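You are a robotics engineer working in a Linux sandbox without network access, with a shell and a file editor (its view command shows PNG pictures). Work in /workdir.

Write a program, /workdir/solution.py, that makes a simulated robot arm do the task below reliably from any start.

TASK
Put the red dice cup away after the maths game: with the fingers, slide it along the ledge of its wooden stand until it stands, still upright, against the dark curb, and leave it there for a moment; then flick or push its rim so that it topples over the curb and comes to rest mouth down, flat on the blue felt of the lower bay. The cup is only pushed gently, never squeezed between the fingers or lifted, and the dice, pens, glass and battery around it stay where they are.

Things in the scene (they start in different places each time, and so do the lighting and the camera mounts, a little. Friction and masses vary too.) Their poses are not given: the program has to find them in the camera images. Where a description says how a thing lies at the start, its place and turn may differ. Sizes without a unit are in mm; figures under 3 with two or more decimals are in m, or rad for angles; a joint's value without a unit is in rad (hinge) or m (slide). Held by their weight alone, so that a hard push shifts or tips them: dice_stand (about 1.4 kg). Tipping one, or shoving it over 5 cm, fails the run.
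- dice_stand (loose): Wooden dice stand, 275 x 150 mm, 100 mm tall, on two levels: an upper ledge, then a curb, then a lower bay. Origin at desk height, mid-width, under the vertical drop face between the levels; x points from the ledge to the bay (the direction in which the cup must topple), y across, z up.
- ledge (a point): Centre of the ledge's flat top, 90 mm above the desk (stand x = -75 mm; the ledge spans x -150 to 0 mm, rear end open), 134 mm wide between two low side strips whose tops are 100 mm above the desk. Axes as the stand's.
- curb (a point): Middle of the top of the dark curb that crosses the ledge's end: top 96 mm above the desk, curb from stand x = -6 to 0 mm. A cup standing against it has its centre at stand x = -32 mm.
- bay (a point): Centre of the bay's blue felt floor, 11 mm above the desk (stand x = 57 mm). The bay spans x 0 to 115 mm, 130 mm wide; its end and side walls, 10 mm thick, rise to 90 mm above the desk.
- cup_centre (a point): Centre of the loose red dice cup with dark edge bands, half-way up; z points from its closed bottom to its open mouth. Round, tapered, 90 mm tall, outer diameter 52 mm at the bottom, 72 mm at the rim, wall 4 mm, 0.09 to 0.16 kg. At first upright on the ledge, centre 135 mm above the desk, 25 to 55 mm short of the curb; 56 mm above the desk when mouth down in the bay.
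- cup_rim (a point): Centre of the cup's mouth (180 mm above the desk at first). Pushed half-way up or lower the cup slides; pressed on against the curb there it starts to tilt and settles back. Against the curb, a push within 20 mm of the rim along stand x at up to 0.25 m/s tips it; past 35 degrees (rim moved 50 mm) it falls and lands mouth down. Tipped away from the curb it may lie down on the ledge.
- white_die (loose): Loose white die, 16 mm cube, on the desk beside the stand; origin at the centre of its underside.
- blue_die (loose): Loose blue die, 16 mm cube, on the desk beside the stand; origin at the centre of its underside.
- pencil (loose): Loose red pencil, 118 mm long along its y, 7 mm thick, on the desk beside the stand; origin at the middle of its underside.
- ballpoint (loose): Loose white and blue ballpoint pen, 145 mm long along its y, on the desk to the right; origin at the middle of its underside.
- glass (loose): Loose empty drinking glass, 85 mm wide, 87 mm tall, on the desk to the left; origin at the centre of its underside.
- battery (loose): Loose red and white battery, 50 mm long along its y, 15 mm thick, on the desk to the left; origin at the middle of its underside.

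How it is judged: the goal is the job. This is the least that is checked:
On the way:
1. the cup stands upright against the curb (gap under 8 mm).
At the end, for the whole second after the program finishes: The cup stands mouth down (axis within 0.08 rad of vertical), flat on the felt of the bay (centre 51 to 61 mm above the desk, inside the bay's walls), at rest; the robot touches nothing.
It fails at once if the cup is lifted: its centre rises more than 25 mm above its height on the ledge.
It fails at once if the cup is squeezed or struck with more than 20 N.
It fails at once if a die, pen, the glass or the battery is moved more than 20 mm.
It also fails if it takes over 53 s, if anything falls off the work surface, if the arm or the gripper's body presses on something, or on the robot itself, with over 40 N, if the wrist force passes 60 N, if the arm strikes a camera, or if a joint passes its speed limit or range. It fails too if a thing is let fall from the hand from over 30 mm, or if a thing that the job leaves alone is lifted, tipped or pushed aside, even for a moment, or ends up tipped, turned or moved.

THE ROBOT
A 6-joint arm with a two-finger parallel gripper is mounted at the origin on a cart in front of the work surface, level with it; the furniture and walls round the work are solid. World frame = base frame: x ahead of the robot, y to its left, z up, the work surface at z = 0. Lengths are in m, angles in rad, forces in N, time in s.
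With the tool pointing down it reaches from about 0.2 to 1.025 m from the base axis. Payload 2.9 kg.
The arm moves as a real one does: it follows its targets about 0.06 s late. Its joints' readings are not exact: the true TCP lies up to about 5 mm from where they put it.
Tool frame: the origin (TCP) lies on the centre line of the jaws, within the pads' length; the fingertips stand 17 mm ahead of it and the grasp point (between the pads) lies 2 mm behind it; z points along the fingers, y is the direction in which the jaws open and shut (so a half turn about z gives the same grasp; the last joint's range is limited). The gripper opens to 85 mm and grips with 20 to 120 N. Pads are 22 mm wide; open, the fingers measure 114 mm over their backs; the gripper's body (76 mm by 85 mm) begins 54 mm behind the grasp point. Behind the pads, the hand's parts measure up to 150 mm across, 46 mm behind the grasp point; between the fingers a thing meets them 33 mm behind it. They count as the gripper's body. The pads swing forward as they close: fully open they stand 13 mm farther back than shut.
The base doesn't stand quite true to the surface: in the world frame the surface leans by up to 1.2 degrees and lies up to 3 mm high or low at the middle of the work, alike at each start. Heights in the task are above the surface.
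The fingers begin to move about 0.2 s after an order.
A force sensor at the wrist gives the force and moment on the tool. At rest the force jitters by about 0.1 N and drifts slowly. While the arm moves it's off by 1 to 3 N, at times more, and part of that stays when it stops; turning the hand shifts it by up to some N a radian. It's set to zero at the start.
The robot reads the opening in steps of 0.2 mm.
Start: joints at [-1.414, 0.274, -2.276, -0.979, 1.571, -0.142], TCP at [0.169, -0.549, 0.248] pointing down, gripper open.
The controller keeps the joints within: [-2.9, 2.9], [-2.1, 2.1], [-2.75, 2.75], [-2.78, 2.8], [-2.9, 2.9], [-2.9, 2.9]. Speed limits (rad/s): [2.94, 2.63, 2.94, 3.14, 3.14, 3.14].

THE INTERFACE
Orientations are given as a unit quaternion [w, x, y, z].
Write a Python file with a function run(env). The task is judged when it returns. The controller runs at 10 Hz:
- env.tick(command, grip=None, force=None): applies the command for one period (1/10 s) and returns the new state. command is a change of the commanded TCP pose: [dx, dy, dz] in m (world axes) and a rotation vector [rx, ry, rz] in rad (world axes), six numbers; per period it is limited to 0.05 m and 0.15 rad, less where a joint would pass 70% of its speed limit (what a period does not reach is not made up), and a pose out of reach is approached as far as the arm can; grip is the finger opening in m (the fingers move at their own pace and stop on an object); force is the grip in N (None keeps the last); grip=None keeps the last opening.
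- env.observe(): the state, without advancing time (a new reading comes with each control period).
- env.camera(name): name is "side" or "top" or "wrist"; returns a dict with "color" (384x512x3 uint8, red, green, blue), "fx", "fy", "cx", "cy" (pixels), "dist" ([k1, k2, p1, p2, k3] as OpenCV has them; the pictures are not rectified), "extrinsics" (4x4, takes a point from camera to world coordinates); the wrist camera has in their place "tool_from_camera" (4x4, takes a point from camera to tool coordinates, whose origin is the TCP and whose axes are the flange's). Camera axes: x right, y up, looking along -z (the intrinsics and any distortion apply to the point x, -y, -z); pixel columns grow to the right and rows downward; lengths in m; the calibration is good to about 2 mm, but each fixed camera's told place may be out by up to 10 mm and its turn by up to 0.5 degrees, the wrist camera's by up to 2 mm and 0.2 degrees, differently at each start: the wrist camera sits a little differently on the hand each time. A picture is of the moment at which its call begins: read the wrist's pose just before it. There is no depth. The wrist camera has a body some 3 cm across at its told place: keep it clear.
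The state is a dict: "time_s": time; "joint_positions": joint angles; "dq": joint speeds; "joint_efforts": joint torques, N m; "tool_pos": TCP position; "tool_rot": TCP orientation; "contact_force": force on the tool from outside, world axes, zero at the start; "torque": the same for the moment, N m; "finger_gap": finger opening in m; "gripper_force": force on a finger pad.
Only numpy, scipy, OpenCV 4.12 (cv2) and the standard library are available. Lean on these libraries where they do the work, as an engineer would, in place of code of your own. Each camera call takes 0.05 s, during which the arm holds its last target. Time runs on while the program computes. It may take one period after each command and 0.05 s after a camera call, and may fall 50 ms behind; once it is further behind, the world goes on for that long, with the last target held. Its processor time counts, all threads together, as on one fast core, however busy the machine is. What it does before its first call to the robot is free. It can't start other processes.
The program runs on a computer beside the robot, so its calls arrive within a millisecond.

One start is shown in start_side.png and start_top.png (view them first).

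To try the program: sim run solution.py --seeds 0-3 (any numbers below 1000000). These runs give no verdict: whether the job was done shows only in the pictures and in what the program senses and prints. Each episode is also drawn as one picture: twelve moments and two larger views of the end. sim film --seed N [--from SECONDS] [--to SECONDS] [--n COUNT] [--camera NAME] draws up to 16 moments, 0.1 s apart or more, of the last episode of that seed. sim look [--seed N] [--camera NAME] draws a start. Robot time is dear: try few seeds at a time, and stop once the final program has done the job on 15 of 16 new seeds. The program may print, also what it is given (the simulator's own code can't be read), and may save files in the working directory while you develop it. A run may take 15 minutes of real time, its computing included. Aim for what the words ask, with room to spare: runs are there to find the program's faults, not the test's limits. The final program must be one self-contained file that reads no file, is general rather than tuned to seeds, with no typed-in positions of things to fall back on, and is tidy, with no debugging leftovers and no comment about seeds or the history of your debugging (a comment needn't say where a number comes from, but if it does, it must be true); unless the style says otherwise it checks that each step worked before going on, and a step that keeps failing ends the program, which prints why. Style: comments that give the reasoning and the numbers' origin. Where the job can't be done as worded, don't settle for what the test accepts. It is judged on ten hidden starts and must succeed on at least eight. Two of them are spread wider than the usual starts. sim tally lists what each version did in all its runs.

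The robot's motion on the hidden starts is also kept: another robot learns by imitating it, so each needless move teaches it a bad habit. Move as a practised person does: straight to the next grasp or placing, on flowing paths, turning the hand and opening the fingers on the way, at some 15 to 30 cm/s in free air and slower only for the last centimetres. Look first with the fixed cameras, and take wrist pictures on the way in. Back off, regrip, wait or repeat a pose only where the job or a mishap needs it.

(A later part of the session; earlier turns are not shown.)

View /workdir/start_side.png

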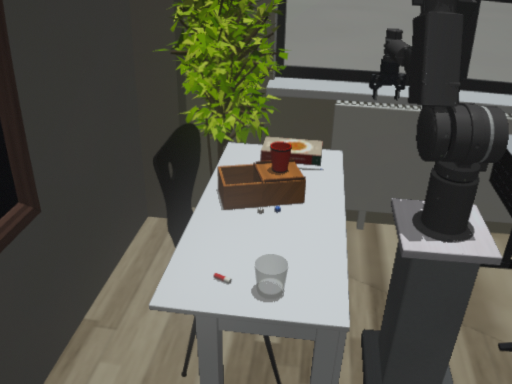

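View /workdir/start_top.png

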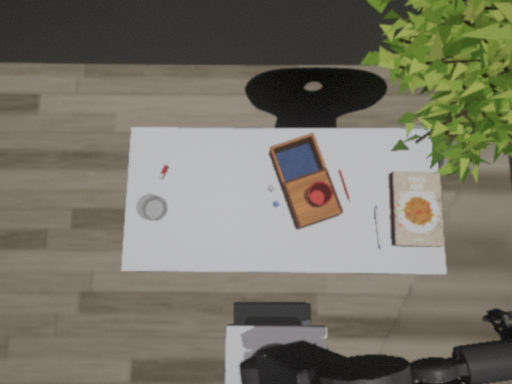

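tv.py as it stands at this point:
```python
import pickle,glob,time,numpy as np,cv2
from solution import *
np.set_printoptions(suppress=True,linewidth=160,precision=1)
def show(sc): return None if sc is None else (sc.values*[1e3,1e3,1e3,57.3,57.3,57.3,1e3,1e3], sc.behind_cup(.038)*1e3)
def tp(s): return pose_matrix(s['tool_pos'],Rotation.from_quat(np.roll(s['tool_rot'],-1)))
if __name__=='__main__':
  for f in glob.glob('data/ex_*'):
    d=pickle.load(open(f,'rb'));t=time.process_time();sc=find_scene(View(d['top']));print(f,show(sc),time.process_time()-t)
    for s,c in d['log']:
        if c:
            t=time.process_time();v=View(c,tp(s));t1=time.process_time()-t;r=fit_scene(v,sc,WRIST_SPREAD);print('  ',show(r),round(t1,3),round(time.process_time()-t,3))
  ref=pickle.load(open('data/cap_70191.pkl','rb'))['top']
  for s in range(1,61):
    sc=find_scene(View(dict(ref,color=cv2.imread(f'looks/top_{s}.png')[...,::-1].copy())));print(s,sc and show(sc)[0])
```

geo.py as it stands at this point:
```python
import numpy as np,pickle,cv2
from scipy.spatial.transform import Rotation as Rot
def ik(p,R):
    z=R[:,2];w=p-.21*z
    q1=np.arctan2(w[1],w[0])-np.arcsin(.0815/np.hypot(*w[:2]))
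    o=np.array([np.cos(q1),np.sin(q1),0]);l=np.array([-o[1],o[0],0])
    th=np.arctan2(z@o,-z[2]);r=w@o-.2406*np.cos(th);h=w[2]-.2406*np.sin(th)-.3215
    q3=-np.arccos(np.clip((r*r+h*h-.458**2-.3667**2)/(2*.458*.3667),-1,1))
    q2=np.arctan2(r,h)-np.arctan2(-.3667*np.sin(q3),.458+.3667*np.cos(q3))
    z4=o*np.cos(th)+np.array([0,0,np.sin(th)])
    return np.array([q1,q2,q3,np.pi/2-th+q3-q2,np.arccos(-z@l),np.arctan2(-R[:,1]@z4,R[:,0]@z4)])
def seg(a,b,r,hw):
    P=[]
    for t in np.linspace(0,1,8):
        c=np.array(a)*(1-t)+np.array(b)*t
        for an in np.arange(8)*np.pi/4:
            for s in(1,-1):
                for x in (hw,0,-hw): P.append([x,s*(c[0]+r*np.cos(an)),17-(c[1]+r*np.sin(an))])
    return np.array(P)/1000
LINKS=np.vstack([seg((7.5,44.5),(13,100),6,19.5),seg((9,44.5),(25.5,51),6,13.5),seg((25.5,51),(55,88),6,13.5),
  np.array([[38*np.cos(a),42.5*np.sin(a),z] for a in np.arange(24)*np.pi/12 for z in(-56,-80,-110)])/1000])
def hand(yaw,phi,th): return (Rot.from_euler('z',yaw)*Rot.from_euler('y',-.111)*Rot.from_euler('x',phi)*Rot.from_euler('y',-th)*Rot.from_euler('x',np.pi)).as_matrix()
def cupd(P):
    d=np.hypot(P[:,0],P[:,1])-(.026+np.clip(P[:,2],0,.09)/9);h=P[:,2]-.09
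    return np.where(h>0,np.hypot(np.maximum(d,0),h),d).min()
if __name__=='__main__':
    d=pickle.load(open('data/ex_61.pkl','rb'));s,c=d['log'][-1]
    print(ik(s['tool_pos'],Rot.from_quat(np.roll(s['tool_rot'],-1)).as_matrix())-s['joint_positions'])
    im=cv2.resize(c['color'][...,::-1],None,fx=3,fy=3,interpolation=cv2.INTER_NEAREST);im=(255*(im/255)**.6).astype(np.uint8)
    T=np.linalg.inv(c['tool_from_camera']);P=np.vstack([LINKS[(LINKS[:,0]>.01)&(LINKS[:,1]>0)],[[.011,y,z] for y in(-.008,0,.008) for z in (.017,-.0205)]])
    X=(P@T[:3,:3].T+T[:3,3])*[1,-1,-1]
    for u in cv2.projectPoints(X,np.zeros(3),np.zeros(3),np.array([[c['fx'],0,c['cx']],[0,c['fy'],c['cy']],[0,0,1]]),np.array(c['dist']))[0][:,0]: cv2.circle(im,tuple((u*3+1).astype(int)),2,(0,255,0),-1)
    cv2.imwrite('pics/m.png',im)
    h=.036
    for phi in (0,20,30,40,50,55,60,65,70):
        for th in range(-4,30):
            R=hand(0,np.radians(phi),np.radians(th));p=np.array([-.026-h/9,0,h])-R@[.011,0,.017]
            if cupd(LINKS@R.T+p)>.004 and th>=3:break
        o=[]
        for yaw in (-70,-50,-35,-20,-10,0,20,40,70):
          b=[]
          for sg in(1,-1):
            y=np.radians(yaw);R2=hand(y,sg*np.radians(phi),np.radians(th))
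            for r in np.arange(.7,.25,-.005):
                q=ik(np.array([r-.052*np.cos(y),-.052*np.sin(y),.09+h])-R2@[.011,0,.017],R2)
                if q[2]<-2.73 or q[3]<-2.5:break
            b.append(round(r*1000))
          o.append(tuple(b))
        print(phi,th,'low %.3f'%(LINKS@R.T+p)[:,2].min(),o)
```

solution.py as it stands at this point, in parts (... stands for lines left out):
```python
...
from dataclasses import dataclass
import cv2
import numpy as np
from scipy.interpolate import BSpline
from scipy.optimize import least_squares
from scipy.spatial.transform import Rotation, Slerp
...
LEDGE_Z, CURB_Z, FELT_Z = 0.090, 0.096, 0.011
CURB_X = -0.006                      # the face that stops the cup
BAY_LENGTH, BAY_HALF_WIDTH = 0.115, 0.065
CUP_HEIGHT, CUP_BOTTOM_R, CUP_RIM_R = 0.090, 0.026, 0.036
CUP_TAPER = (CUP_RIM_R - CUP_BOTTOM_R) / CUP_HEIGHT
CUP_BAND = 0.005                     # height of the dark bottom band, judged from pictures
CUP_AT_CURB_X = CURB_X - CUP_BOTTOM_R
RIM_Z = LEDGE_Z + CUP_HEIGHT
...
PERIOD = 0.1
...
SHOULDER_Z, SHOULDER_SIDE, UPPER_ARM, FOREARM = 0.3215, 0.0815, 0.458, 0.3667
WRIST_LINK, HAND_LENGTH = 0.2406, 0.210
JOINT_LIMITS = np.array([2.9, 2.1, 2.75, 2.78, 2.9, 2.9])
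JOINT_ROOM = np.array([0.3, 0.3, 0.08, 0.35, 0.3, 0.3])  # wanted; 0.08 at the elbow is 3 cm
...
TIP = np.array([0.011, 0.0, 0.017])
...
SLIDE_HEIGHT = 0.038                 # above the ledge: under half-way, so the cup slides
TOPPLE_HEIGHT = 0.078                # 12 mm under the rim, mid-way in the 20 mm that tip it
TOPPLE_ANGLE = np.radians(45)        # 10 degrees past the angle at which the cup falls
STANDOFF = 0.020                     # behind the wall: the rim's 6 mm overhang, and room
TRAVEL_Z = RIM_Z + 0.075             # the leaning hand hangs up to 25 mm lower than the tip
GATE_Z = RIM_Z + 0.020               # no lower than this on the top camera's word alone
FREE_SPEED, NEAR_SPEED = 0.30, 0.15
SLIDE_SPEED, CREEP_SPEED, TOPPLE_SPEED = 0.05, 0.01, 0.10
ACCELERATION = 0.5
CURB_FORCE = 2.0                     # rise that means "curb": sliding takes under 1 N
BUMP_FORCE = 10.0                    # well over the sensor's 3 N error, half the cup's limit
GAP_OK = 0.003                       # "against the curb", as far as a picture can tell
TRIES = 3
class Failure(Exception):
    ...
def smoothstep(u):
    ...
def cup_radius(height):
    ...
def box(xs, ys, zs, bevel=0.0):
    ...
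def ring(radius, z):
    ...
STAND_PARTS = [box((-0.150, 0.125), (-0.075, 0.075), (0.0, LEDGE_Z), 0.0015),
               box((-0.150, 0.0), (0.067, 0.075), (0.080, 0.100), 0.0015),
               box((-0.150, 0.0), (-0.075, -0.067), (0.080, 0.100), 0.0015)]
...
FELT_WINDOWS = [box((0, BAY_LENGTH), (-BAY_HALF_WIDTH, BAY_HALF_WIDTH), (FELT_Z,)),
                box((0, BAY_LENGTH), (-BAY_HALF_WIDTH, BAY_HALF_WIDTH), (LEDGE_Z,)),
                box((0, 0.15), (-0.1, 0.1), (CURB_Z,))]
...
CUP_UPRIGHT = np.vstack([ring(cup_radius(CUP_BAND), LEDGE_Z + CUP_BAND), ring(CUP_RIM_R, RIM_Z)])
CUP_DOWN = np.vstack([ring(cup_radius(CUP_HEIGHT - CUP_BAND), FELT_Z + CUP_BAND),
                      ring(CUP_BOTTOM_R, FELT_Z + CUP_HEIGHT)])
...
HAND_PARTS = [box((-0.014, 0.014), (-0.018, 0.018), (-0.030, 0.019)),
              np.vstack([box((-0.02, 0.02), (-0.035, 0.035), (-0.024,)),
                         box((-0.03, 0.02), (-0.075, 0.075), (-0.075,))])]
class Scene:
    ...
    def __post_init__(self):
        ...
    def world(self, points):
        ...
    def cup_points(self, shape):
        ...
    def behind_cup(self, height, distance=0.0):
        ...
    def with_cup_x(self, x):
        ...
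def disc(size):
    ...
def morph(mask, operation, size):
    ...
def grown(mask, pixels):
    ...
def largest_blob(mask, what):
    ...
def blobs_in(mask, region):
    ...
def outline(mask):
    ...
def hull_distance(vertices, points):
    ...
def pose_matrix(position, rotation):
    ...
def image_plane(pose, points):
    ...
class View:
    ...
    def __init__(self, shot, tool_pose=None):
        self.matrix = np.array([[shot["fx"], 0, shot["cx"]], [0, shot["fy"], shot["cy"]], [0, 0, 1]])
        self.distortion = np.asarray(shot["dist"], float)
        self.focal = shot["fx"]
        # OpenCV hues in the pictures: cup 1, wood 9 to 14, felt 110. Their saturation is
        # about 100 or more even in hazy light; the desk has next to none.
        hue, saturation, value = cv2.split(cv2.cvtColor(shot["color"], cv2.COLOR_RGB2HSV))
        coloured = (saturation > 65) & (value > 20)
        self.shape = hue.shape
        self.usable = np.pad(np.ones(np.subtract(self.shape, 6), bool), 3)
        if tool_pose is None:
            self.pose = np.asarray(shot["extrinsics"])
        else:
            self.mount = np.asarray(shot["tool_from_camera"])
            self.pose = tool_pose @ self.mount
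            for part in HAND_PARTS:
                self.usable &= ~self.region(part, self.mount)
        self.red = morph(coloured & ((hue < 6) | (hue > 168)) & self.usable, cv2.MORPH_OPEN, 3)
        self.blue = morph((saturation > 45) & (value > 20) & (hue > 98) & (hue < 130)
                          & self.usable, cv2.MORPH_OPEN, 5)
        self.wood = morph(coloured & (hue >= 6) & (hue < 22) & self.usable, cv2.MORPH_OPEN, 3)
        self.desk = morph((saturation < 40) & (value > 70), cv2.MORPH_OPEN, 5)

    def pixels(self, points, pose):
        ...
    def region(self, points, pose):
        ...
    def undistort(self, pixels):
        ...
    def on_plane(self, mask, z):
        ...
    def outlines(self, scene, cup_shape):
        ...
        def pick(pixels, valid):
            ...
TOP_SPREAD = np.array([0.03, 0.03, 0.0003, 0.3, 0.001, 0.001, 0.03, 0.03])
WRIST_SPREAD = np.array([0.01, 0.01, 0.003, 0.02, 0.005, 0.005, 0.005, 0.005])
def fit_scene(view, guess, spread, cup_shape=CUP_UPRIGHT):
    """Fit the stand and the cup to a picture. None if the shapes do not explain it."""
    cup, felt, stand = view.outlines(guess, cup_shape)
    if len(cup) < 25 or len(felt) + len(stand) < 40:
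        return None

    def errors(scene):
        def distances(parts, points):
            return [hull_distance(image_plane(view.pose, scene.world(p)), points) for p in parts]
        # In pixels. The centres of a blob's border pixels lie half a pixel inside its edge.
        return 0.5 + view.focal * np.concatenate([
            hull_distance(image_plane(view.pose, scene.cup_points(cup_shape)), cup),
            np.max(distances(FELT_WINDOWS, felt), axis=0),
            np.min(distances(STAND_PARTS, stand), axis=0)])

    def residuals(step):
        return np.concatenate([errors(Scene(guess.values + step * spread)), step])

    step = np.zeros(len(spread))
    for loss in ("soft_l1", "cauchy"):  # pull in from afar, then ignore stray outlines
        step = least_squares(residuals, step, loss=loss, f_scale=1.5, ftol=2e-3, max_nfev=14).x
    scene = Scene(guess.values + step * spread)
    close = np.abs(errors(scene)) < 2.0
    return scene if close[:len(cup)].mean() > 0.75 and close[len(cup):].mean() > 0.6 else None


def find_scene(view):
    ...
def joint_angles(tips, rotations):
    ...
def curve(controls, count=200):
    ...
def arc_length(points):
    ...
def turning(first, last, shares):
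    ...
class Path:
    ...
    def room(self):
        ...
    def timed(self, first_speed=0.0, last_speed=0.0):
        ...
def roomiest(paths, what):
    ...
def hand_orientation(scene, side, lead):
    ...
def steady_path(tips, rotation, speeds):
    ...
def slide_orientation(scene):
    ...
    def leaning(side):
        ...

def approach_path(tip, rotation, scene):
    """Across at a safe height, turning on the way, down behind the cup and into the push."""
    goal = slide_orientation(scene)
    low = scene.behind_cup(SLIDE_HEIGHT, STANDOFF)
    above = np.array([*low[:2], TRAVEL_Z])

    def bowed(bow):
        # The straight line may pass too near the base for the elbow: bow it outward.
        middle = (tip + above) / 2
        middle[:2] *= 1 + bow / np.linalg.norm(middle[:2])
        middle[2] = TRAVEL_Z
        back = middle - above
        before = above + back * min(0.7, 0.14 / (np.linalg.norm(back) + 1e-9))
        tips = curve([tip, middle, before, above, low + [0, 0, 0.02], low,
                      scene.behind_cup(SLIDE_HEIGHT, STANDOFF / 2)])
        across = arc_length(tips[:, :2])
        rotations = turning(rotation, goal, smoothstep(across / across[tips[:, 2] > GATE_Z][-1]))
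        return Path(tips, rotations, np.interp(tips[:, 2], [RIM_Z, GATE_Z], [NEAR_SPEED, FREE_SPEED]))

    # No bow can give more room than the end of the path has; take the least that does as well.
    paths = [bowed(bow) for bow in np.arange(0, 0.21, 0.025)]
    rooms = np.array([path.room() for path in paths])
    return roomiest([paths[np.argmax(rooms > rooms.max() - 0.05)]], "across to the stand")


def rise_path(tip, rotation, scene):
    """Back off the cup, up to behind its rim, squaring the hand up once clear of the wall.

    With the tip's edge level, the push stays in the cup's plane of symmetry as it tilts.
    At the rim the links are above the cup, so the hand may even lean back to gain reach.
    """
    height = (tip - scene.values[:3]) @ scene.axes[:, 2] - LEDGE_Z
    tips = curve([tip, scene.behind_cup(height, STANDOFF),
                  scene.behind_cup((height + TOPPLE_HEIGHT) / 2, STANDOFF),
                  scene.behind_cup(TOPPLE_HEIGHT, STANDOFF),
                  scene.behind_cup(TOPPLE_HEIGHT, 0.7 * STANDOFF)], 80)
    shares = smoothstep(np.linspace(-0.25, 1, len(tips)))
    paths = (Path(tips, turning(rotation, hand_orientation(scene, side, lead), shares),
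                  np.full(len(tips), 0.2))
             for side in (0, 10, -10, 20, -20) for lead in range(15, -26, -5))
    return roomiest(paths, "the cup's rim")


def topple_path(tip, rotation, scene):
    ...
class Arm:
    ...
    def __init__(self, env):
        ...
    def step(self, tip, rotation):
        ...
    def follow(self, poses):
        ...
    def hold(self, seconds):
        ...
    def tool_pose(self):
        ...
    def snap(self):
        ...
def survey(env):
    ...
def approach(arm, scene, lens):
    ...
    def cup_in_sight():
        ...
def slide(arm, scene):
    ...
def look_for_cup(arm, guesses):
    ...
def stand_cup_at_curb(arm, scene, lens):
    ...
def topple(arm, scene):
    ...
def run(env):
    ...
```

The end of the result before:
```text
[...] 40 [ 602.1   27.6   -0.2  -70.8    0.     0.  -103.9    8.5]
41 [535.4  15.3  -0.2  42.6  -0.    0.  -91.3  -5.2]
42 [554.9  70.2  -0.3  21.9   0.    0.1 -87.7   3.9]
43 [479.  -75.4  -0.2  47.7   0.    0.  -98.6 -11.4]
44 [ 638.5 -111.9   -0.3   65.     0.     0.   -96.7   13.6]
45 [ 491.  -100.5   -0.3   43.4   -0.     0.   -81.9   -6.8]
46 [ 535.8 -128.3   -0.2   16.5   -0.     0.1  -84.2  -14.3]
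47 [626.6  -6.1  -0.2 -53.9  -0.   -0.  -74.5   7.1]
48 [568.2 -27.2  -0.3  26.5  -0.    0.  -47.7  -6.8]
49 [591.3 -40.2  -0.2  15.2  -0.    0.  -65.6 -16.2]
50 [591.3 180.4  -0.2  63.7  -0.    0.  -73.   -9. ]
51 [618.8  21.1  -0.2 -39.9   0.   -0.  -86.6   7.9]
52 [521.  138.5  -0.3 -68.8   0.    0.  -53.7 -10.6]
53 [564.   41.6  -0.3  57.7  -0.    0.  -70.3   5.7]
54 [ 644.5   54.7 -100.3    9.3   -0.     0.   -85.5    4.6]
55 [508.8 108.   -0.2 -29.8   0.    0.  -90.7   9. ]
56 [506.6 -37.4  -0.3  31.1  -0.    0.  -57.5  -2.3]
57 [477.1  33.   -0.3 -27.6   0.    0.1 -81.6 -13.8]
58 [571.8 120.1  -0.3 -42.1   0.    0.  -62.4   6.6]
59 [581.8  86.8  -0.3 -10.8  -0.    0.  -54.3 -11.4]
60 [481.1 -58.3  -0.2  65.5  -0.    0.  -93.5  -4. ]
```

```bash
cd /workdir; python3 - <<'E'
s=open('solution.py').read()
old=s[s.index("    step = np.zeros(len(spread))\n"):s.index("    scene = Scene(guess.values + step * spread)\n    close")]
new='''    def loss(z):
        """Cauchy loss, which ignores stray outlines, for the pixels; squares for the prior."""
        rho = np.array([np.log1p(z), 1 / (1 + z), np.zeros_like(z)])
        rho[0, -len(spread):], rho[1, -len(spread):] = z[-len(spread):], 1.0
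        return rho

    step = np.zeros(len(spread))
    for pixels in (6.0, 1.5):  # pull in from afar, then settle
        step = least_squares(residuals, step, loss=loss, f_scale=pixels, ftol=1e-3, max_nfev=14).x
'''
open('solution.py','w').write(s.replace(old,new))
E
OPENBLAS_NUM_THREADS=1 python3 tv.py
cat > ov.py <<'E'
from tv import *
def overlay(shot,v,sc,shape=CUP_UPRIGHT,k=3):
    im=cv2.resize(shot['color'][...,::-1],None,fx=k,fy=k,interpolation=cv2.INTER_LINEAR)
    for P in [sc.world(p) for p in STAND_PARTS[:1]+FELT_WINDOWS[:2]]+[sc.cup_points(shape)]:
        cv2.polylines(im,[cv2.convexHull(((v.pixels(P,v.pose)+.5)*k-.5).round().astype(np.int32))],True,(0,255,0),1)
    for pts,col in zip(v.outlines(sc,shape),[(255,255,0),(0,255,255),(255,0,255)]):
        if len(pts):
          for u in cv2.projectPoints(np.c_[pts,np.ones(len(pts))],np.zeros(3),np.zeros(3),v.matrix,v.distortion)[0][:,0]: cv2.circle(im,tuple(((u+.5)*k-.5).round().astype(int)),1,col,-1)
    return im
if __name__=='__main__':
    ref=pickle.load(open('data/cap_70191.pkl','rb'))['top'];o=[]
    for s in (2,21,25,54,9,40):
        shot=dict(ref,color=cv2.imread(f'looks/top_{s}.png')[...,::-1].copy());v=View(shot);sc=find_scene(v) or Scene(np.array([.57,-.16,0,-.33,0,0,-.058,0]))
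        c=(v.pixels(sc.world([[0,0,.05]]),v.pose)[0]*3).astype(int)
        o.append(overlay(shot,v,sc)[c[1]-220:c[1]+220,c[0]-220:c[0]+220])
    cv2.imwrite('pics/m.png',np.vstack([np.hstack(o[:3]),np.hstack(o[3:])]))
E
python3 ov.py
cat > tp.py <<'E'
from tv import *
from geo import LINKS
PAD=box((-.011,.011),(-.0075,.0075),(-.02,.017))[:8];PAD=np.vstack([PAD,[[.011,0,.017],[.011,0,0]],box((-.0075,.0075),(-.0145,.0145),(-.02,.005))[:8]])
def cupd(P,c):
    h=P[:,2]-.09;d=np.hypot(*(P[:,:2]-c).T)-cup_radius(np.clip(h,0,.09));return np.where(h>.09,np.hypot(np.maximum(d,0),h-.09),d).min()
def standd(P): return np.linalg.norm(np.maximum(np.abs(P-[-.0125,0,.05])-[.1375,.075,.05],0),axis=1).min()
def pts(poses,sc,M): return np.vstack([(t+r.apply(M-TIP)-sc.values[:3])@sc.axes for t,r in poses])
R0=Rotation.from_quat([.80448,-.59398,0,0]);t0=np.array([.169,-.549,.248])+R0.apply(TIP)
rng=np.random.default_rng(0);ALL=np.vstack([LINKS,PAD,box((.07,.1),(-.005,.025),(-.14,-.11))[:8]])
for k in range(60):
    sc=Scene(np.array([rng.uniform(.45,.68) if k<35 else rng.uniform(.44,.5),rng.uniform(-.2,.25),0,rng.uniform(-1.4,1.4)*(1 if k<45 else .4),0,0,rng.uniform(-.1,-.055),rng.uniform(-.02,.02)]))
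    print(show(sc)[0][[0,1,3,6]].round(),end=' ')
    try:
        t=time.process_time();a=approach_path(t0,R0,sc);pa=a.timed(0,.05);t=time.process_time()-t
        s2=sc.with_cup_x(-.032);t2=time.process_time();r=rise_path(s2.behind_cup(SLIDE_HEIGHT),pa[-1][1],s2);pr=r.timed();t2=time.process_time()-t2;tt=topple_path(*pr[-1],s2)
        def ang(R):
            m=(Rotation.from_euler("ZY", [sc.heading, -np.arctan(CUP_TAPER)]).inv()*R*Rotation.from_euler('x',np.pi)).as_euler('XYZ',degrees=True);return round(m[0]),round(-m[1])
        sp=lambda p:np.abs(np.diff(joint_angles(np.array([x for x,_ in p]),Rotation.concatenate([x for _,x in p])),axis=0)).max()*10
        print(ang(pa[-1][1]),ang(pr[-1][1]),'room %.2f %.2f %.2f'%(a.room(),r.room(),tt.room()),'T',len(pa),len(pr),len(tt.timed()),'dq %.1f %.1f'%(sp(pa),sp(pr)),'cup %.0f %.0f %.0f stand %.0f'%(1e3*cupd(pts(pa[:-3],sc,ALL),sc.cup),1e3*cupd(pts(pr[3:],sc,ALL),s2.cup),1e3*cupd(pts(pr[-1:],sc,ALL),s2.cup),1e3*standd(pts(pa+pr,sc,ALL))),'cpu %.3f %.3f'%(t,t2))
    except Failure as f: print(f)
E
OPENBLAS_NUM_THREADS=1 python3 tp.py
```

View /workdir/pics/m.png

```text
data/ex_343.pkl (array([552.6,  48.2,  -0.1, -17.2,   0. ,   0. , -65.5,  10.8]), array([464.3,  86.8, 127.9])) 0.049719787000000015
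   (array([554.8,  54.3,  -3.4, -17.3,   0.4,  -0.4, -66.3,  12.8]), array([465.4,  94.2, 124.3])) 0.002 0.028
   (array([553.3,  52.2,  -0.4, -17. ,   0.5,  -0.3, -65.2,  12.3]), array([465.1,  90.8, 127.5])) 0.002 0.028
   (array([553.3,  51.9,  -0.2, -16.9,   0.4,  -0.1, -64.9,  11.9]), array([465.4,  90.1, 127.9])) 0.002 0.028
   (array([553.8,  51.7,  -0.7, -16.7,   0.3,  -0.2, -64.9,  12. ]), array([465.8,  89.9, 127.3])) 0.002 0.028
   (array([554.3,  51.5,  -1.2, -16.6,   0.2,  -0.2, -64.7,  12.4]), array([466.4,  90. , 126.5])) 0.002 0.029
   (array([554.2,  51.3,  -0.9, -17.1,  -0.2,  -0.3, -64. ,  10.5]), array([466.6,  89.5, 126.4])) 0.002 0.034
   (array([554.4,  51.3,  -1.1, -16.9,  -0.1,  -0.3, -64.1,  11.1]), array([466.6,  89.5, 126.3])) 0.002 0.031
   (array([554.2,  51.2,  -1.6, -17. ,  -0.1,  -0.3, -64.3,  11. ]), array([466.4,  89.6, 125.9])) 0.002 0.034
data/ex_61.pkl (array([649.1,  44.9,  -0.1,  61.8,   0. ,   0. , -98.5,   5.4]), array([583.4, -66. , 127.9])) 0.04424715899999998
   (array([659.4,  36.8,  -4. ,  62.1,   0. ,  -0. , -98.8,   5.7]), array([593.9, -74.7, 123.9])) 0.002 0.033
   (array([660. ,  37. ,  -6.1,  62. ,   0. ,  -0.1, -98.6,   5.3]), array([594.6, -74.4, 121.7])) 0.002 0.036
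   (array([658.7,  35.1,  -3. ,  62.2,   0.1,   0.2, -99.1,   5.6]), array([593.8, -76.9, 125. ])) 0.002 0.036
   (array([658.9,  34.3,  -2.5,  62.2,   0.3,   0.1, -98.4,   5.5]), array([594.1, -77.4, 125.1])) 0.002 0.039
   (array([658.8,  33.8,  -1.8,  62.1,   0.1,   0. , -99. ,   5.3]), array([593.8, -78.2, 126. ])) 0.002 0.039
   (array([659.1,  33.3,  -1.5,  62.1,   0.1,  -0. , -98.7,   5.3]), array([593.9, -78.3, 126.2])) 0.002 0.035
   (array([659. ,  33.4,  -1.6,  62.1,   0.2,   0. , -98.7,   5.5]), array([593.9, -78.3, 126.1])) 0.002 0.039
   (array([659.1,  32.8,  -1.6,  62.7,  -0.4,   0.2, -99.9,   6.8]), array([593.6, -78.9, 127.3])) 0.002 0.056
1 [649.1  44.9  -0.1  61.8   0.    0.  -98.5   5.4]
2 [587.9  28.7  -0.2 -55.4   0.    0.  -82.5  -6.7]
3 [584.  -28.6  -0.2  10.5  -0.    0.  -73.3  10. ]
4 [569.6 -17.6  -0.2 -57.4   0.    0.  -93.   13.1]
5 [570.8 154.2  -0.2 -28.4   0.    0.  -88.3   4.9]
6 [537.8  60.4  -0.2 -19.9  -0.    0.  -60.8  10.3]
7 [537.5 220.2  -0.1 -38.    0.   -0.  -68.2 -11.1]
8 [514.7 131.2  -0.2  43.7   0.    0.  -67.9   7.6]
9 [555.8 -40.3  -0.2  32.2  -0.    0.  -45.6 -11.2]
10 [591.9 -60.7  -0.2 -47.2   0.    0.  -70.7  -2.9]
11 [516.9  95.   -0.2 -66.8   0.    0.  -90.4  -1.7]
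12 [508.8  50.9  -0.2 -46.4   0.    0.  -83.7   6.8]
13 [607.6  -3.1  -0.1 -32.6  -0.   -0.  -74.3   8.6]
14 [ 500.6 -109.1   -0.2   49.1   -0.     0.   -88.     6.4]
15 [575.1  57.   -0.2 -67.2   0.    0.  -60.5  -1.8]
16 [ 516.1 -108.3   -0.2  -22.4    0.     0.   -94.4   17.3]
17 [608.4  29.5  -0.2 -18.    0.    0.  -62.5  -7.2]
18 [465.9 -56.3  -0.2 -61.6   0.    0.  -82.9   2.4]
19 [608.9  38.4  -0.2 -60.2   0.    0.  -65.5  -3.2]
20 [505.3  96.3  -0.2   3.3  -0.    0.  -80.2 -16.8]
21 [531.1 143.6  -0.2 -58.1   0.    0.  -89.6  -4.8]
22 [592.5  34.4  -0.2  18.9  -0.    0.  -57.    3. ]
23 [627.3 -31.   -0.2 -55.2   0.    0.  -88.4   1.2]
24 [492.7 -89.6  -0.2  -0.5  -0.    0.  -76.8  -6.2]
25 None
26 [544.2  -5.8  -0.2  28.5  -0.    0.  -68.4   3.2]
27 [621.7 -72.   -0.2 -26.7   0.    0.  -73.9   6.5]
28 [ 494.   230.9   -0.1  -61.    -0.     0.  -102.8    9. ]
29 [553.7 -59.5  -0.2 -33.3   0.    0.  -64.8 -12.5]
30 [637.5  69.1  -0.2  11.8  -0.    0.  -81.4   9.8]
31 [ 546.6 -123.2   -0.2   -0.3   -0.     0.   -71.9   10.3]
32 [592.9 119.5  -0.2 -24.7   0.    0.  -51.4 -17.8]
33 [585.7  66.4  -0.2 -40.8   0.    0.  -71.5   5.6]
34 [523.8  59.3  -0.2  21.4   0.    0.  -92.3  14.7]
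35 [503.5  76.6  -0.2  59.5  -0.    0.  -66.7  -1.1]
36 [ 450.5 -110.9   -0.2  -17.4   -0.     0.   -61.5   -0.7]
37 [504.2 -69.6  -0.2  25.8  -0.    0.  -77.6   8.7]
38 [ 541.5 -106.    -0.2   11.5   -0.     0.   -69.1   -5.6]
39 [618.8  14.7  -0.2 -26.6   0.    0.  -71.8   2.2]
40 [ 601.9   27.5   -0.2  -70.8    0.     0.  -103.9    8.7]
41 None
42 [555.2  70.5  -0.2  22.    0.    0.  -88.    3.9]
43 [479.  -75.3  -0.2  47.7   0.    0.  -98.6 -11.5]
44 [ 638.5 -111.8   -0.2   64.9    0.     0.   -96.7   13.6]
45 [ 491.1 -100.3   -0.2   43.3   -0.     0.   -82.1   -6.8]
46 [ 535.7 -128.3   -0.2   16.5   -0.     0.   -84.1  -14.4]
47 [626.6  -6.1  -0.1 -53.9  -0.   -0.  -74.5   7. ]
48 [568.2 -27.   -0.2  26.5  -0.    0.  -47.7  -7. ]
49 [591.4 -39.8  -0.2  15.   -0.    0.  -65.7 -16.8]
50 [591.1 180.5  -0.2  63.7  -0.    0.  -73.   -9.2]
51 [618.8  21.1  -0.2 -39.9   0.   -0.  -86.6   7.8]
52 [520.9 138.5  -0.2 -68.8   0.    0.  -53.7 -10.5]
53 [564.   41.6  -0.2  57.6  -0.    0.  -70.2   5.6]
54 [623.1  54.9  -0.2   9.3   0.    0.  -80.7   5. ]
55 [508.8 108.   -0.2 -29.8   0.    0.  -90.7   9. ]
56 [506.6 -37.3  -0.2  30.9  -0.    0.  -57.6  -2.6]
57 [477.   33.   -0.2 -27.5   0.    0.  -81.6 -13.7]
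58 [571.6 120.   -0.2 -41.9   0.    0.  -62.3   7. ]
59 [581.8  86.2  -0.2 -10.3  -0.    0.  -54.5 -10.4]
60 [481.  -58.3  -0.2  65.5  -0.    0.  -93.5  -4. ]
[597. -79. -74. -99.] (0, 19) (0, 15) room 1.00 1.00 1.00 T 38 9 16 dq 0.8 0.5 cup 15 14 14 stand 19 cpu 0.007 0.001
[660.  73.  37. -76.] (0, 19) (0, 15) room 0.98 1.00 1.00 T 41 9 16 dq 0.9 0.8 cup 15 14 14 stand 19 cpu 0.006 0.001
[ 638. -199.   57.  -98.] (0, 19) (0, 15) room 1.00 1.00 1.00 T 36 9 16 dq 1.0 0.3 cup 15 14 14 stand 19 cpu 0.006 0.001
[490. 188.   7. -87.] the arm cannot reach across to the stand
[ 457. -144.   27.  -71.] (25, 18) (0, -20) room 1.00 1.00 1.00 T 32 16 16 dq 1.1 0.8 cup 15 10 10 stand 16 cpu 0.007 0.003
[538. 249.  77. -69.] (0, 19) (0, 15) room 1.00 1.00 1.00 T 46 9 16 dq 0.9 0.6 cup 15 14 14 stand 19 cpu 0.006 0.001
[608. -25. -59. -68.] (0, 19) (0, 15) room 1.00 1.00 1.00 T 39 9 16 dq 0.7 0.6 cup 15 14 14 stand 19 cpu 0.006 0.001
[521.  19.  62. -58.] (0, 19) (0, 15) room 1.00 1.00 1.00 T 39 9 16 dq 1.0 0.6 cup 15 14 14 stand 19 cpu 0.006 0.001
[581. -55.  15. -85.] (35, 15) (0, 5) room 1.00 1.00 1.00 T 35 14 16 dq 0.9 1.0 cup 15 14 14 stand 17 cpu 0.007 0.001
[655. -98.  20. -96.] (5, 19) (0, 15) room 1.00 1.00 1.00 T 35 9 16 dq 1.0 0.4 cup 15 14 14 stand 18 cpu 0.007 0.001
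[631. -92.  60. -97.] (0, 19) (0, 15) room 1.00 1.00 1.00 T 38 9 16 dq 0.9 0.3 cup 15 14 14 stand 19 cpu 0.006 0.001
[485.   3.  48. -90.] (20, 19) (0, -10) room 1.00 1.00 1.00 T 36 14 16 dq 1.0 0.8 cup 15 13 13 stand 16 cpu 0.007 0.002
[ 543. -111.  -66.  -74.] (-5, 19) (0, 15) room 1.00 1.00 1.00 T 36 9 16 dq 1.0 0.4 cup 15 14 14 stand 18 cpu 0.007 0.001
[ 605. -110.   71.  -84.] (0, 19) (0, 15) room 1.00 1.00 1.00 T 39 9 16 dq 1.0 0.3 cup 15 14 14 stand 19 cpu 0.006 0.001
[595. 217. -10. -57.] the arm cannot reach across to the stand
[548.  79.  79. -57.] (0, 19) (0, 15) room 1.00 1.00 1.00 T 43 9 16 dq 0.9 0.4 cup 15 14 14 stand 19 cpu 0.006 0.001
[624.  24.   5. -65.] (40, 13) (0, 15) room 1.00 1.00 1.00 T 38 15 16 dq 1.0 0.9 cup 15 14 14 stand 17 cpu 0.008 0.001
[619. 120.  69. -95.] (0, 19) (0, 15) room 1.00 1.00 1.00 T 43 9 16 dq 0.8 0.5 cup 15 14 14 stand 19 cpu 0.007 0.001
[663. 236. -78. -61.] (0, 19) (0, 15) room 1.00 1.00 1.00 T 48 9 16 dq 0.8 0.2 cup 15 14 14 stand 19 cpu 0.006 0.001
[ 670. -133.   76.  -60.] (0, 19) (0, 15) room 1.00 1.00 1.00 T 40 9 16 dq 1.0 0.2 cup 15 14 14 stand 19 cpu 0.006 0.001
[560. -95.  48. -58.] (0, 19) (0, 15) room 1.00 1.00 1.00 T 37 9 16 dq 0.9 0.5 cup 15 14 14 stand 19 cpu 0.006 0.001
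[574.  -1.  69. -98.] (0, 19) (0, 15) room 1.00 1.00 1.00 T 39 9 16 dq 1.0 0.4 cup 15 14 14 stand 19 cpu 0.007 0.001
[ 591. -187.   35.  -99.] (0, 19) (0, 15) room 1.00 1.00 1.00 T 33 9 16 dq 1.0 0.6 cup 15 14 14 stand 19 cpu 0.006 0.001
[568. 218. -70. -62.] (0, 19) (0, 15) room 1.00 1.00 1.00 T 46 9 16 dq 0.8 0.3 cup 15 14 14 stand 19 cpu 0.006 0.001
[529.  -6.  75. -75.] (0, 19) (0, 15) room 1.00 1.00 1.00 T 40 9 16 dq 1.0 0.4 cup 15 14 14 stand 19 cpu 0.006 0.001
[506. 200. -44. -94.] the arm cannot reach across to the stand
[585.  49.  50. -75.] (0, 19) (0, 15) room 1.00 1.00 1.00 T 39 9 16 dq 1.0 0.7 cup 15 14 14 stand 19 cpu 0.006 0.001
[545. 168.  20. -57.] (50, 7) (0, -5) room 1.00 1.00 1.00 T 42 17 16 dq 0.9 0.9 cup 14 14 14 stand 18 cpu 0.009 0.002
[577.  67.  56. -93.] (0, 19) (0, 15) room 1.00 1.00 1.00 T 40 9 16 dq 1.0 0.7 cup 15 14 14 stand 19 cpu 0.007 0.001
[ 659. -181.   52.  -81.] (0, 19) (0, 15) room 1.00 1.00 1.00 T 37 9 16 dq 0.9 0.3 cup 15 14 14 stand 19 cpu 0.006 0.001
[452. -36. -68. -71.] (-20, 19) (0, -25) room 1.00 1.00 1.00 T 37 16 16 dq 0.9 0.9 cup 15 8 8 stand 16 cpu 0.007 0.003
[612. 225. -60. -61.] (0, 19) (0, 15) room 1.00 1.00 1.00 T 46 9 16 dq 0.7 0.3 cup 15 14 14 stand 19 cpu 0.006 0.001
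[538.  -7.  -2. -56.] (55, 4) (0, -15) room 1.00 1.00 1.00 T 37 18 16 dq 1.0 0.9 cup 14 11 11 stand 19 cpu 0.009 0.002
[521. -79.  58. -60.] (0, 19) (0, 15) room 1.00 1.00 1.00 T 37 9 16 dq 1.0 0.5 cup 15 14 14 stand 19 cpu 0.006 0.001
[529. 248. -30. -92.] the arm cannot reach across to the stand
[489. 101.  74. -58.] (10, 19) (0, -5) room 1.00 1.00 1.00 T 42 12 16 dq 0.9 0.8 cup 15 14 14 stand 17 cpu 0.006 0.002
[492. -89. -58. -70.] (-20, 19) (0, -10) room 1.00 1.00 1.00 T 36 14 16 dq 1.0 0.9 cup 15 13 13 stand 16 cpu 0.007 0.002
[450. -22.  66. -75.] (10, 19) (10, 15) room 1.00 1.00 1.00 T 38 9 16 dq 1.0 0.5 cup 15 14 14 stand 17 cpu 0.007 0.003
[452.  37.   4. -96.] (65, 3) (20, -25) room 0.82 1.00 1.00 T 38 17 16 dq 1.0 0.8 cup 14 8 8 stand 8 cpu 0.009 0.009
[ 474. -197.   44.  -56.] (0, 19) (0, 15) room 1.00 1.00 1.00 T 33 9 16 dq 1.1 0.5 cup 15 14 14 stand 19 cpu 0.006 0.001
[ 459. -116.   28.  -91.] (30, 17) (0, -20) room 1.00 1.00 1.00 T 33 16 16 dq 1.0 0.8 cup 15 10 10 stand 16 cpu 0.008 0.003
[476. 233. -69. -78.] (0, 19) (0, 15) room 1.00 1.00 1.00 T 47 9 16 dq 0.8 0.3 cup 15 14 14 stand 19 cpu 0.007 0.001
[451. -25. -70. -67.] (-15, 19) (-10, 5) room 1.00 1.00 1.00 T 38 10 16 dq 0.9 0.6 cup 15 14 14 stand 17 cpu 0.007 0.006
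[464. 193.  -4. -59.] the arm cannot reach across to the stand
[ 495. -143.  -68.  -97.] (-10, 19) (0, 5) room 1.00 1.00 1.00 T 36 11 16 dq 1.0 0.7 cup 15 14 14 stand 17 cpu 0.007 0.002
[478.  23. -22. -70.] (-50, 7) (0, -20) room 0.51 1.00 1.00 T 39 18 16 dq 1.5 0.8 cup 14 10 10 stand 18 cpu 0.009 0.003
[483.   7.   0. -64.] (60, 3) (0, -25) room 1.00 1.00 1.00 T 36 20 16 dq 0.9 0.8 cup 14 8 8 stand 19 cpu 0.009 0.003
[ 475. -111.   20.  -78.] (35, 15) (0, -20) room 1.00 1.00 1.00 T 33 16 16 dq 0.9 0.8 cup 15 10 10 stand 17 cpu 0.008 0.003
[451. 233.  19. -78.] the arm cannot reach across to the stand
[476.  95.  27. -97.] (50, 7) (0, -20) room 1.00 1.00 1.00 T 39 18 16 dq 0.9 0.8 cup 14 10 10 stand 18 cpu 0.008 0.003
[463. -54.  32. -65.] (30, 17) (0, -25) room 1.00 1.00 1.00 T 35 17 16 dq 0.9 0.8 cup 15 8 8 stand 16 cpu 0.008 0.003
[465. 195. -27. -68.] the arm cannot reach across to the stand
[488. -55.  19. -90.] (40, 13) (0, -15) room 1.00 1.00 1.00 T 34 16 16 dq 0.9 0.8 cup 15 11 11 stand 17 cpu 0.008 0.003
[465.  44. -25. -82.] the arm cannot reach across to the stand
[485. 183. -23. -68.] the arm cannot reach across to the stand
[499. 180.  -5. -56.] the arm cannot reach across to the stand
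[470. 139.  27. -79.] (55, 4) (0, -20) room 1.00 1.00 1.00 T 40 18 16 dq 0.9 0.8 cup 14 10 10 stand 19 cpu 0.008 0.003
[482. -68.  17. -74.] (40, 13) (0, -15) room 1.00 1.00 1.00 T 34 16 16 dq 0.9 0.8 cup 14 11 11 stand 17 cpu 0.009 0.003
[ 463. -167.   -2.  -81.] (45, 10) (0, -15) room 1.00 1.00 1.00 T 31 17 16 dq 0.9 0.8 cup 15 11 11 stand 18 cpu 0.009 0.003
[ 475. -145.   28.  -69.] (25, 18) (0, -15) room 1.00 1.00 1.00 T 33 15 16 dq 1.0 0.8 cup 15 11 11 stand 16 cpu 0.008 0.003
```

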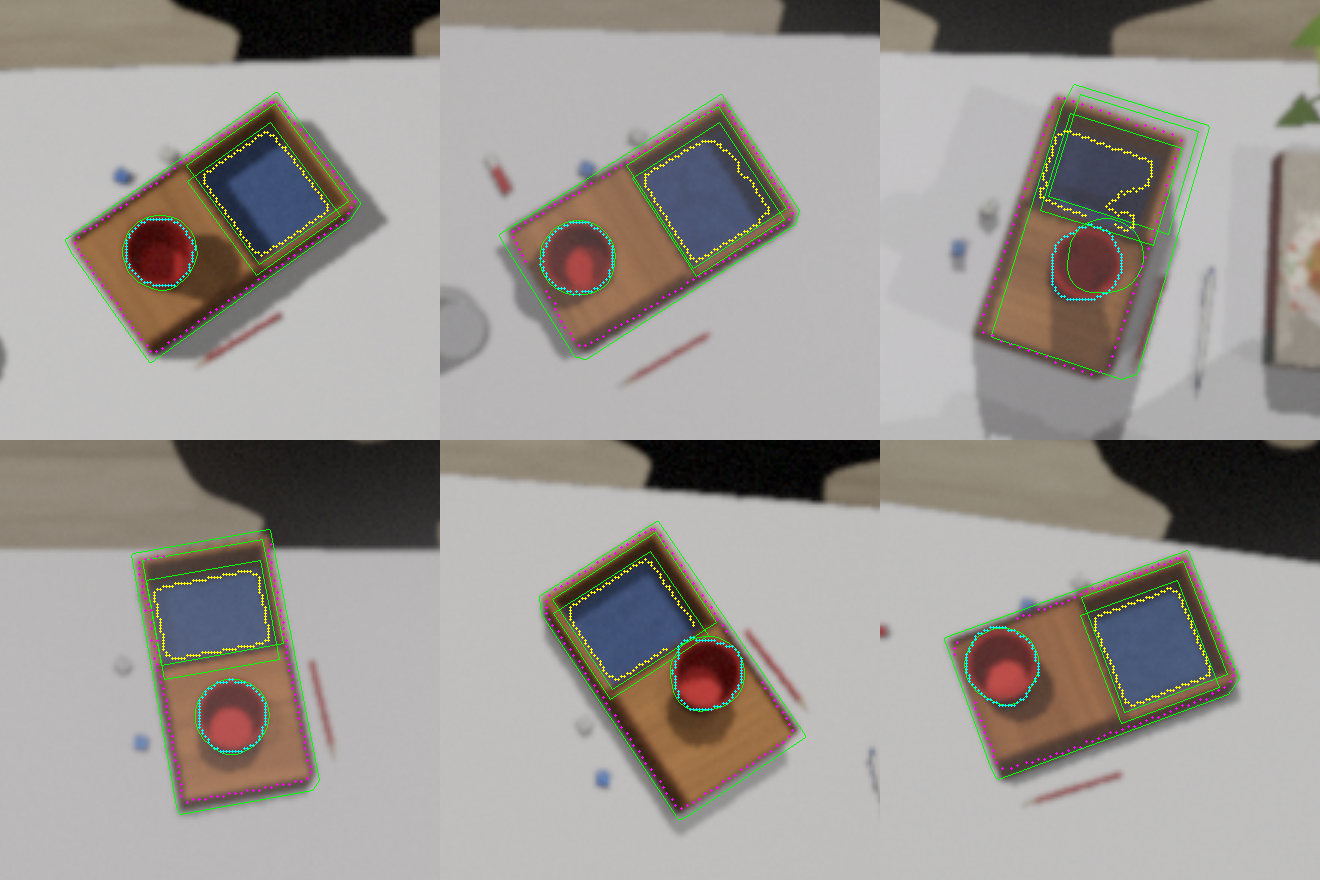

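```bash
cd /workdir; cat > dbg.py <<'E'
from tv import *
import solution as S
np.set_printoptions(precision=2)
R0=Rotation.from_quat([.80448,-.59398,0,0]);t0=np.array([.169,-.549,.248])+R0.apply(TIP)
orig=S.roomiest
def r2(paths,what):
    paths=list(paths)
    if 'across' in what:
        p=paths[0];print(np.c_[p.tips,joint_angles(p.tips,p.rotations)][::11]);return p
    print([round(p.room(),1) for p in paths][::1]);return orig(paths,what)
S.roomiest=r2
for v in ([.595,.217,-10,-.057],[.49,.188,7,-.087],[.465,.044,-25,-.082]):
    S.approach_path(t0,R0,Scene(np.array([v[0],v[1],0,np.radians(v[2]),0,0,v[3],0])))
E
python3 dbg.py | sed 's/np.float64//g'
```

```text
[1.0, (0.8), 1.0, (0.5), 1.0, (0.2), 1.0, (-0.0), 1.0, (-0.2), 1.0, (-0.3), 1.0, (-0.4), 1.0, (-0.4), 1.0, (-0.3), 1.0, (-0.1), 1.0, (0.1), 1.0, (0.2), 1.0, (0.1), 1.0]
[[ 0.17 -0.56  0.23 -1.41  0.27 -2.28 -0.98  1.57 -0.14]
 [ 0.33 -0.4   0.24 -1.04  0.15 -2.49 -1.14  1.6   0.06]
 [ 0.44 -0.26  0.25 -0.71  0.19 -2.6  -1.41  1.61  0.12]
 [ 0.5  -0.14  0.25 -0.44  0.29 -2.65 -1.66  1.59  0.15]
 [ 0.5  -0.04  0.26 -0.23  0.37 -2.72 -1.88  1.55  0.19]
 [ 0.5   0.04  0.26 -0.04  0.44 -2.75 -2.01  1.5   0.25]
 [ 0.5   0.11  0.26  0.11  0.47 -2.73 -2.03  1.44  0.32]
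 [ 0.49  0.16  0.26  0.23  0.47 -2.7  -2.    1.4   0.4 ]
 [ 0.49  0.19  0.25  0.31  0.48 -2.66 -1.97  1.37  0.46]
 [ 0.49  0.22  0.24  0.37  0.52 -2.64 -1.97  1.35  0.5 ]
 [ 0.49  0.23  0.22  0.4   0.59 -2.63 -2.03  1.34  0.53]
 [ 0.49  0.24  0.2   0.41  0.71 -2.62 -2.14  1.33  0.54]
 [ 0.49  0.24  0.17  0.41  0.82 -2.61 -2.23  1.33  0.54]
 [ 0.49  0.24  0.15  0.41  0.89 -2.6  -2.3   1.33  0.54]
 [ 0.49  0.24  0.14  0.41  0.94 -2.59 -2.34  1.33  0.54]
 [ 0.49  0.24  0.14  0.41  0.96 -2.59 -2.36  1.33  0.54]
 [ 0.49  0.24  0.13  0.4   0.97 -2.58 -2.36  1.33  0.53]
 [ 0.49  0.23  0.13  0.4   0.98 -2.57 -2.36  1.34  0.53]
 [ 0.5   0.23  0.13  0.4   0.98 -2.56 -2.35  1.34  0.53]]
[(-4.9), (-4.9), (-4.9), (-4.9), (-4.9), (-5.1), (-4.9), (-5.2), (-4.4), (-5.4), (-3.4), (-5.2), (-2.8), (-4.9), (-2.1), (-4.9), (-1.3), (-4.9), (-0.4), (-4.9), (0.8), (-3.5), 1.0, (-2.2), 1.0, (-1.1), 1.0]
[[ 0.17 -0.56  0.23 -1.41  0.27 -2.28 -0.98  1.57 -0.14]
 [ 0.29 -0.43  0.24 -1.09  0.17 -2.5  -1.19  1.48  0.02]
 [ 0.37 -0.31  0.25 -0.73  0.21 -2.67 -1.5   1.27  0.08]
 [ 0.4  -0.2   0.25 -0.39  0.3  -2.78 -1.72  1.04  0.11]
 [ 0.39 -0.1   0.26 -0.09  0.35 -2.87 -1.79  0.85  0.18]
 [ 0.38 -0.02  0.26  0.18  0.19 -2.85 -1.46  0.72  0.32]
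 [ 0.37  0.04  0.26  0.38  0.02 -2.75 -0.99  0.67  0.49]
 [ 0.37  0.09  0.26  0.52 -0.04 -2.63 -0.68  0.66  0.63]
 [ 0.36  0.13  0.25  0.61 -0.03 -2.54 -0.5   0.68  0.73]
 [ 0.36  0.15  0.24  0.66  0.02 -2.49 -0.44  0.69  0.8 ]
 [ 0.35  0.17  0.22  0.69  0.08 -2.48 -0.46  0.71  0.84]
 [ 0.35  0.17  0.2   0.7   0.17 -2.51 -0.57  0.71  0.85]
 [ 0.35  0.17  0.17  0.7   0.25 -2.54 -0.68  0.71  0.85]
 [ 0.35  0.17  0.15  0.7   0.32 -2.56 -0.77  0.71  0.85]
 [ 0.35  0.17  0.14  0.7   0.37 -2.57 -0.83  0.71  0.85]
 [ 0.35  0.17  0.14  0.7   0.39 -2.57 -0.86  0.71  0.85]
 [ 0.36  0.17  0.13  0.7   0.41 -2.57 -0.88  0.71  0.84]
 [ 0.36  0.17  0.13  0.69  0.42 -2.57 -0.89  0.71  0.84]
 [ 0.36  0.17  0.13  0.69  0.43 -2.56 -0.9   0.71  0.83]]
[(-4.9), (-5.3), (-4.9), (-5.7), (-4.9), (-6.3), (-4.9), (-6.6), (-3.7), (-7.0), (-2.6), (-5.9), (-1.6), (-5.7), (-0.5), (-5.5), (0.7), (-5.1), 1.0, (-4.9), 1.0, (-5.1), 1.0, (-4.9), 1.0, (-4.9), 1.0]
[[ 0.17 -0.56  0.23 -1.41  0.27 -2.28 -0.98  1.57 -0.14]
 [ 0.28 -0.45  0.24 -1.13  0.18 -2.44 -1.11  1.49  0.05]
 [ 0.35 -0.35  0.25 -0.83  0.16 -2.56 -1.27  1.33  0.17]
 [ 0.39 -0.26  0.25 -0.55  0.15 -2.65 -1.34  1.14  0.27]
 [ 0.38 -0.17  0.26 -0.3   0.08 -2.73 -1.29  0.98  0.38]
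 [ 0.37 -0.09  0.26 -0.06 -0.03 -2.73 -1.03  0.88  0.54]
 [ 0.36 -0.03  0.26  0.13 -0.12 -2.65 -0.72  0.83  0.72]
 [ 0.36  0.02  0.26  0.28 -0.14 -2.57 -0.49  0.84  0.86]
 [ 0.35  0.06  0.25  0.37 -0.12 -2.5  -0.36  0.86  0.96]
 [ 0.35  0.08  0.24  0.43 -0.07 -2.47 -0.33  0.88  1.03]
 [ 0.35  0.1   0.22  0.46 -0.01 -2.47 -0.36  0.89  1.06]
 [ 0.35  0.1   0.2   0.47  0.07 -2.51 -0.47  0.9   1.07]
 [ 0.35  0.1   0.17  0.47  0.15 -2.54 -0.59  0.9   1.07]
 [ 0.35  0.1   0.15  0.47  0.22 -2.57 -0.68  0.9   1.07]
 [ 0.35  0.1   0.14  0.47  0.26 -2.58 -0.74  0.9   1.07]
 [ 0.35  0.1   0.14  0.47  0.29 -2.58 -0.77  0.9   1.07]
 [ 0.35  0.1   0.13  0.47  0.31 -2.59 -0.79  0.89  1.07]
 [ 0.35  0.1   0.13  0.46  0.32 -2.59 -0.81  0.89  1.06]
 [ 0.35  0.1   0.13  0.45  0.33 -2.59 -0.82  0.89  1.05]]
```

```bash
cd /workdir; python3 - <<'E'
s=open('solution.py').read()
old=s[s.index("    def bowed(bow):"):s.index("def rise_path")]
new='''    def bowed(out, up):
        # The straight line may pass too near the shoulder for the elbow: bow it out and up.
        shares = np.array([[0.3], [0.55], [0.8]])
        line = tip + shares * (above - tip)
        line[:, 2] = TRAVEL_Z
        outward = line * [1, 1, 0] / np.linalg.norm(line[:, :2], axis=1, keepdims=True)
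        line += 4 * shares * (1 - shares) * (out * outward + [0, 0, up])
        tips = curve([tip, *line, above, low + [0, 0, 0.02], low,
                      scene.behind_cup(SLIDE_HEIGHT, STANDOFF / 2)])
        across = arc_length(tips[:, :2])
        rotations = turning(rotation, goal, smoothstep(across / across[tips[:, 2] > GATE_Z][-1]))
        return Path(tips, rotations, np.interp(tips[:, 2], [RIM_Z, GATE_Z], [NEAR_SPEED, FREE_SPEED]))

    # No bow can give more room than the end of the path has; take the least that does as well.
    bows = sorted(((out, up) for out in np.arange(0, 0.18, 0.025) for up in (0, 0.05, 0.1)),
                  key=np.linalg.norm)
    paths = [bowed(*bow) for bow in bows]
    rooms = np.array([path.room() for path in paths])
    return roomiest([paths[np.argmax(rooms > rooms.max() - 0.1)]], "across to the stand")


'''
s=s.replace(old,new)
s=s.replace('''            self.pose = np.asarray(shot["extrinsics"])
        else:
''','''            self.pose = np.asarray(shot["extrinsics"])
            self.blur = 2.0  # width of an edge in pixels: the top camera's picture is soft
        else:
            self.blur = 1.0
''')
s=s.replace('''        # In pixels. The centres of a blob's border pixels lie half a pixel inside its edge.
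        return 0.5 + view''','''        # In pixels. A blob's border pixels lie half an edge's width inside the true edge.
        return view.blur / 2 + view''').replace("np.abs(errors(scene)) < 2.0","np.abs(errors(scene)) < 2 * view.blur")
s=s.replace("(saturation > 65)","(saturation > 58)").replace("about 100 or more even in hazy light; the desk has next to none.","mostly over 100, less in haze and shadow; the desk has next to none.")
open('solution.py','w').write(s)
E
export OPENBLAS_NUM_THREADS=1; python3 tv.py | grep -E "None|^(25|41|2|54) "; python3 tp.py | grep -v "room 1.00 1.00 1.00"
cat > harness.py <<'E'

import pickle as _pk
_run=run; _fit=fit_scene
np.set_printoptions(suppress=True,linewidth=170,precision=1)
class _Env:
    def __init__(s,e): s.e=e; s.log=[]; s.pics=[]; s.fits=[]
    def observe(s): return s.e.observe()
    def tick(s,c,**k):
        r=s.e.tick(c,**k); s.log.append((np.array(c),r,_stage[0])); return r
    def camera(s,n):
        st=s.e.observe(); c=s.e.camera(n); s.pics.append((n,st,c)); return c
_stage=['']
def _wrap(f):
    def g(*a):
        _stage[0]=f.__name__; r=f(*a); _stage[0]='after_'+f.__name__; return r
    return g
approach,slide,topple=map(_wrap,(approach,slide,topple))
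def run(env):
    global fit_scene
    E=_Env(env)
    def fit_scene(v,g,sp,shape=CUP_UPRIGHT):
        r=_fit(v,g,sp,shape); E.fits.append((len(E.pics)-1,g.values,sp,shape is CUP_DOWN,r and r.values))
        print('t %.2f'%E.pics[-1][1]['time_s'],_stage[0],'down' if shape is CUP_DOWN else '',r and r.values*[1e3,1e3,1e3,57.3,57.3,57.3,1e3,1e3],r and r.behind_cup(.038)*1e3)
        return r
    try: _run(E)
    finally:
        key='%d_%d'%tuple(E.fits[0][1][:2]*1000); print('key',key)
        for st in('slide','topple'):
            L=[r for c,r,s in E.log if s==st]
            if L:
                h=E.fits[0][4][3];print(st,(Rotation.from_euler("ZY",[h,-.111]).inv()*Rotation.from_quat(np.roll(L[0]['tool_rot'],-1))*Rotation.from_euler('x',np.pi)).as_euler('XYZ',degrees=True),np.array([-r['contact_force']@[np.cos(h),np.sin(h),0] for r in L]))
        _pk.dump(dict(log=E.log,pics=E.pics,fits=E.fits),open('data/run_%s.pkl'%key,'wb'))
E
cat solution.py harness.py > dev.py
```

```text
2 [587.9  28.8  -0.2 -55.5  -0.   -0.  -82.3  -6.7]
25 [ 561.7 -136.7   -0.2  -20.     0.     0.   -56.1   -5. ]
41 [534.7  11.3  -0.1  42.5  -0.    0.  -88.1  -2.9]
54 [621.3  54.6  -0.2   9.5  -0.    0.  -78.9   5.3]
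[660.  73.  37. -76.] (0, 19) (0, 15) room 0.92 1.00 1.00 T 41 9 16 dq 0.9 0.8 cup 15 14 14 stand 19 cpu 0.013 0.001
[538. 249.  77. -69.] (0, 19) (0, 15) room 0.97 1.00 1.00 T 46 9 16 dq 0.9 0.6 cup 15 14 14 stand 19 cpu 0.013 0.001
[595. 217. -10. -57.] (0, 19) (0, 15) room 0.99 1.00 1.00 T 46 9 16 dq 0.8 0.8 cup 15 14 14 stand 19 cpu 0.012 0.001
[506. 200. -44. -94.] (0, 19) (0, 15) room 0.93 1.00 1.00 T 45 9 16 dq 0.9 0.6 cup 15 14 14 stand 19 cpu 0.013 0.001
[452.  37.   4. -96.] (65, 3) (20, -25) room 0.82 1.00 1.00 T 38 17 16 dq 1.0 0.8 cup 14 8 8 stand 8 cpu 0.016 0.009
[476. 233. -69. -78.] (0, 19) (0, 15) room 0.98 1.00 1.00 T 46 9 16 dq 1.2 0.3 cup 15 14 14 stand 19 cpu 0.013 0.001
[451. 233.  19. -78.] the arm cannot reach across to the stand
[485. 183. -23. -68.] (-20, 19) (0, -5) room 0.91 1.00 1.00 T 44 13 16 dq 1.0 0.9 cup 15 14 14 stand 16 cpu 0.014 0.002
[499. 180.  -5. -56.] (-35, 15) (0, -5) room 0.99 1.00 1.00 T 44 15 16 dq 1.0 0.9 cup 15 14 14 stand 17 cpu 0.014 0.002
```

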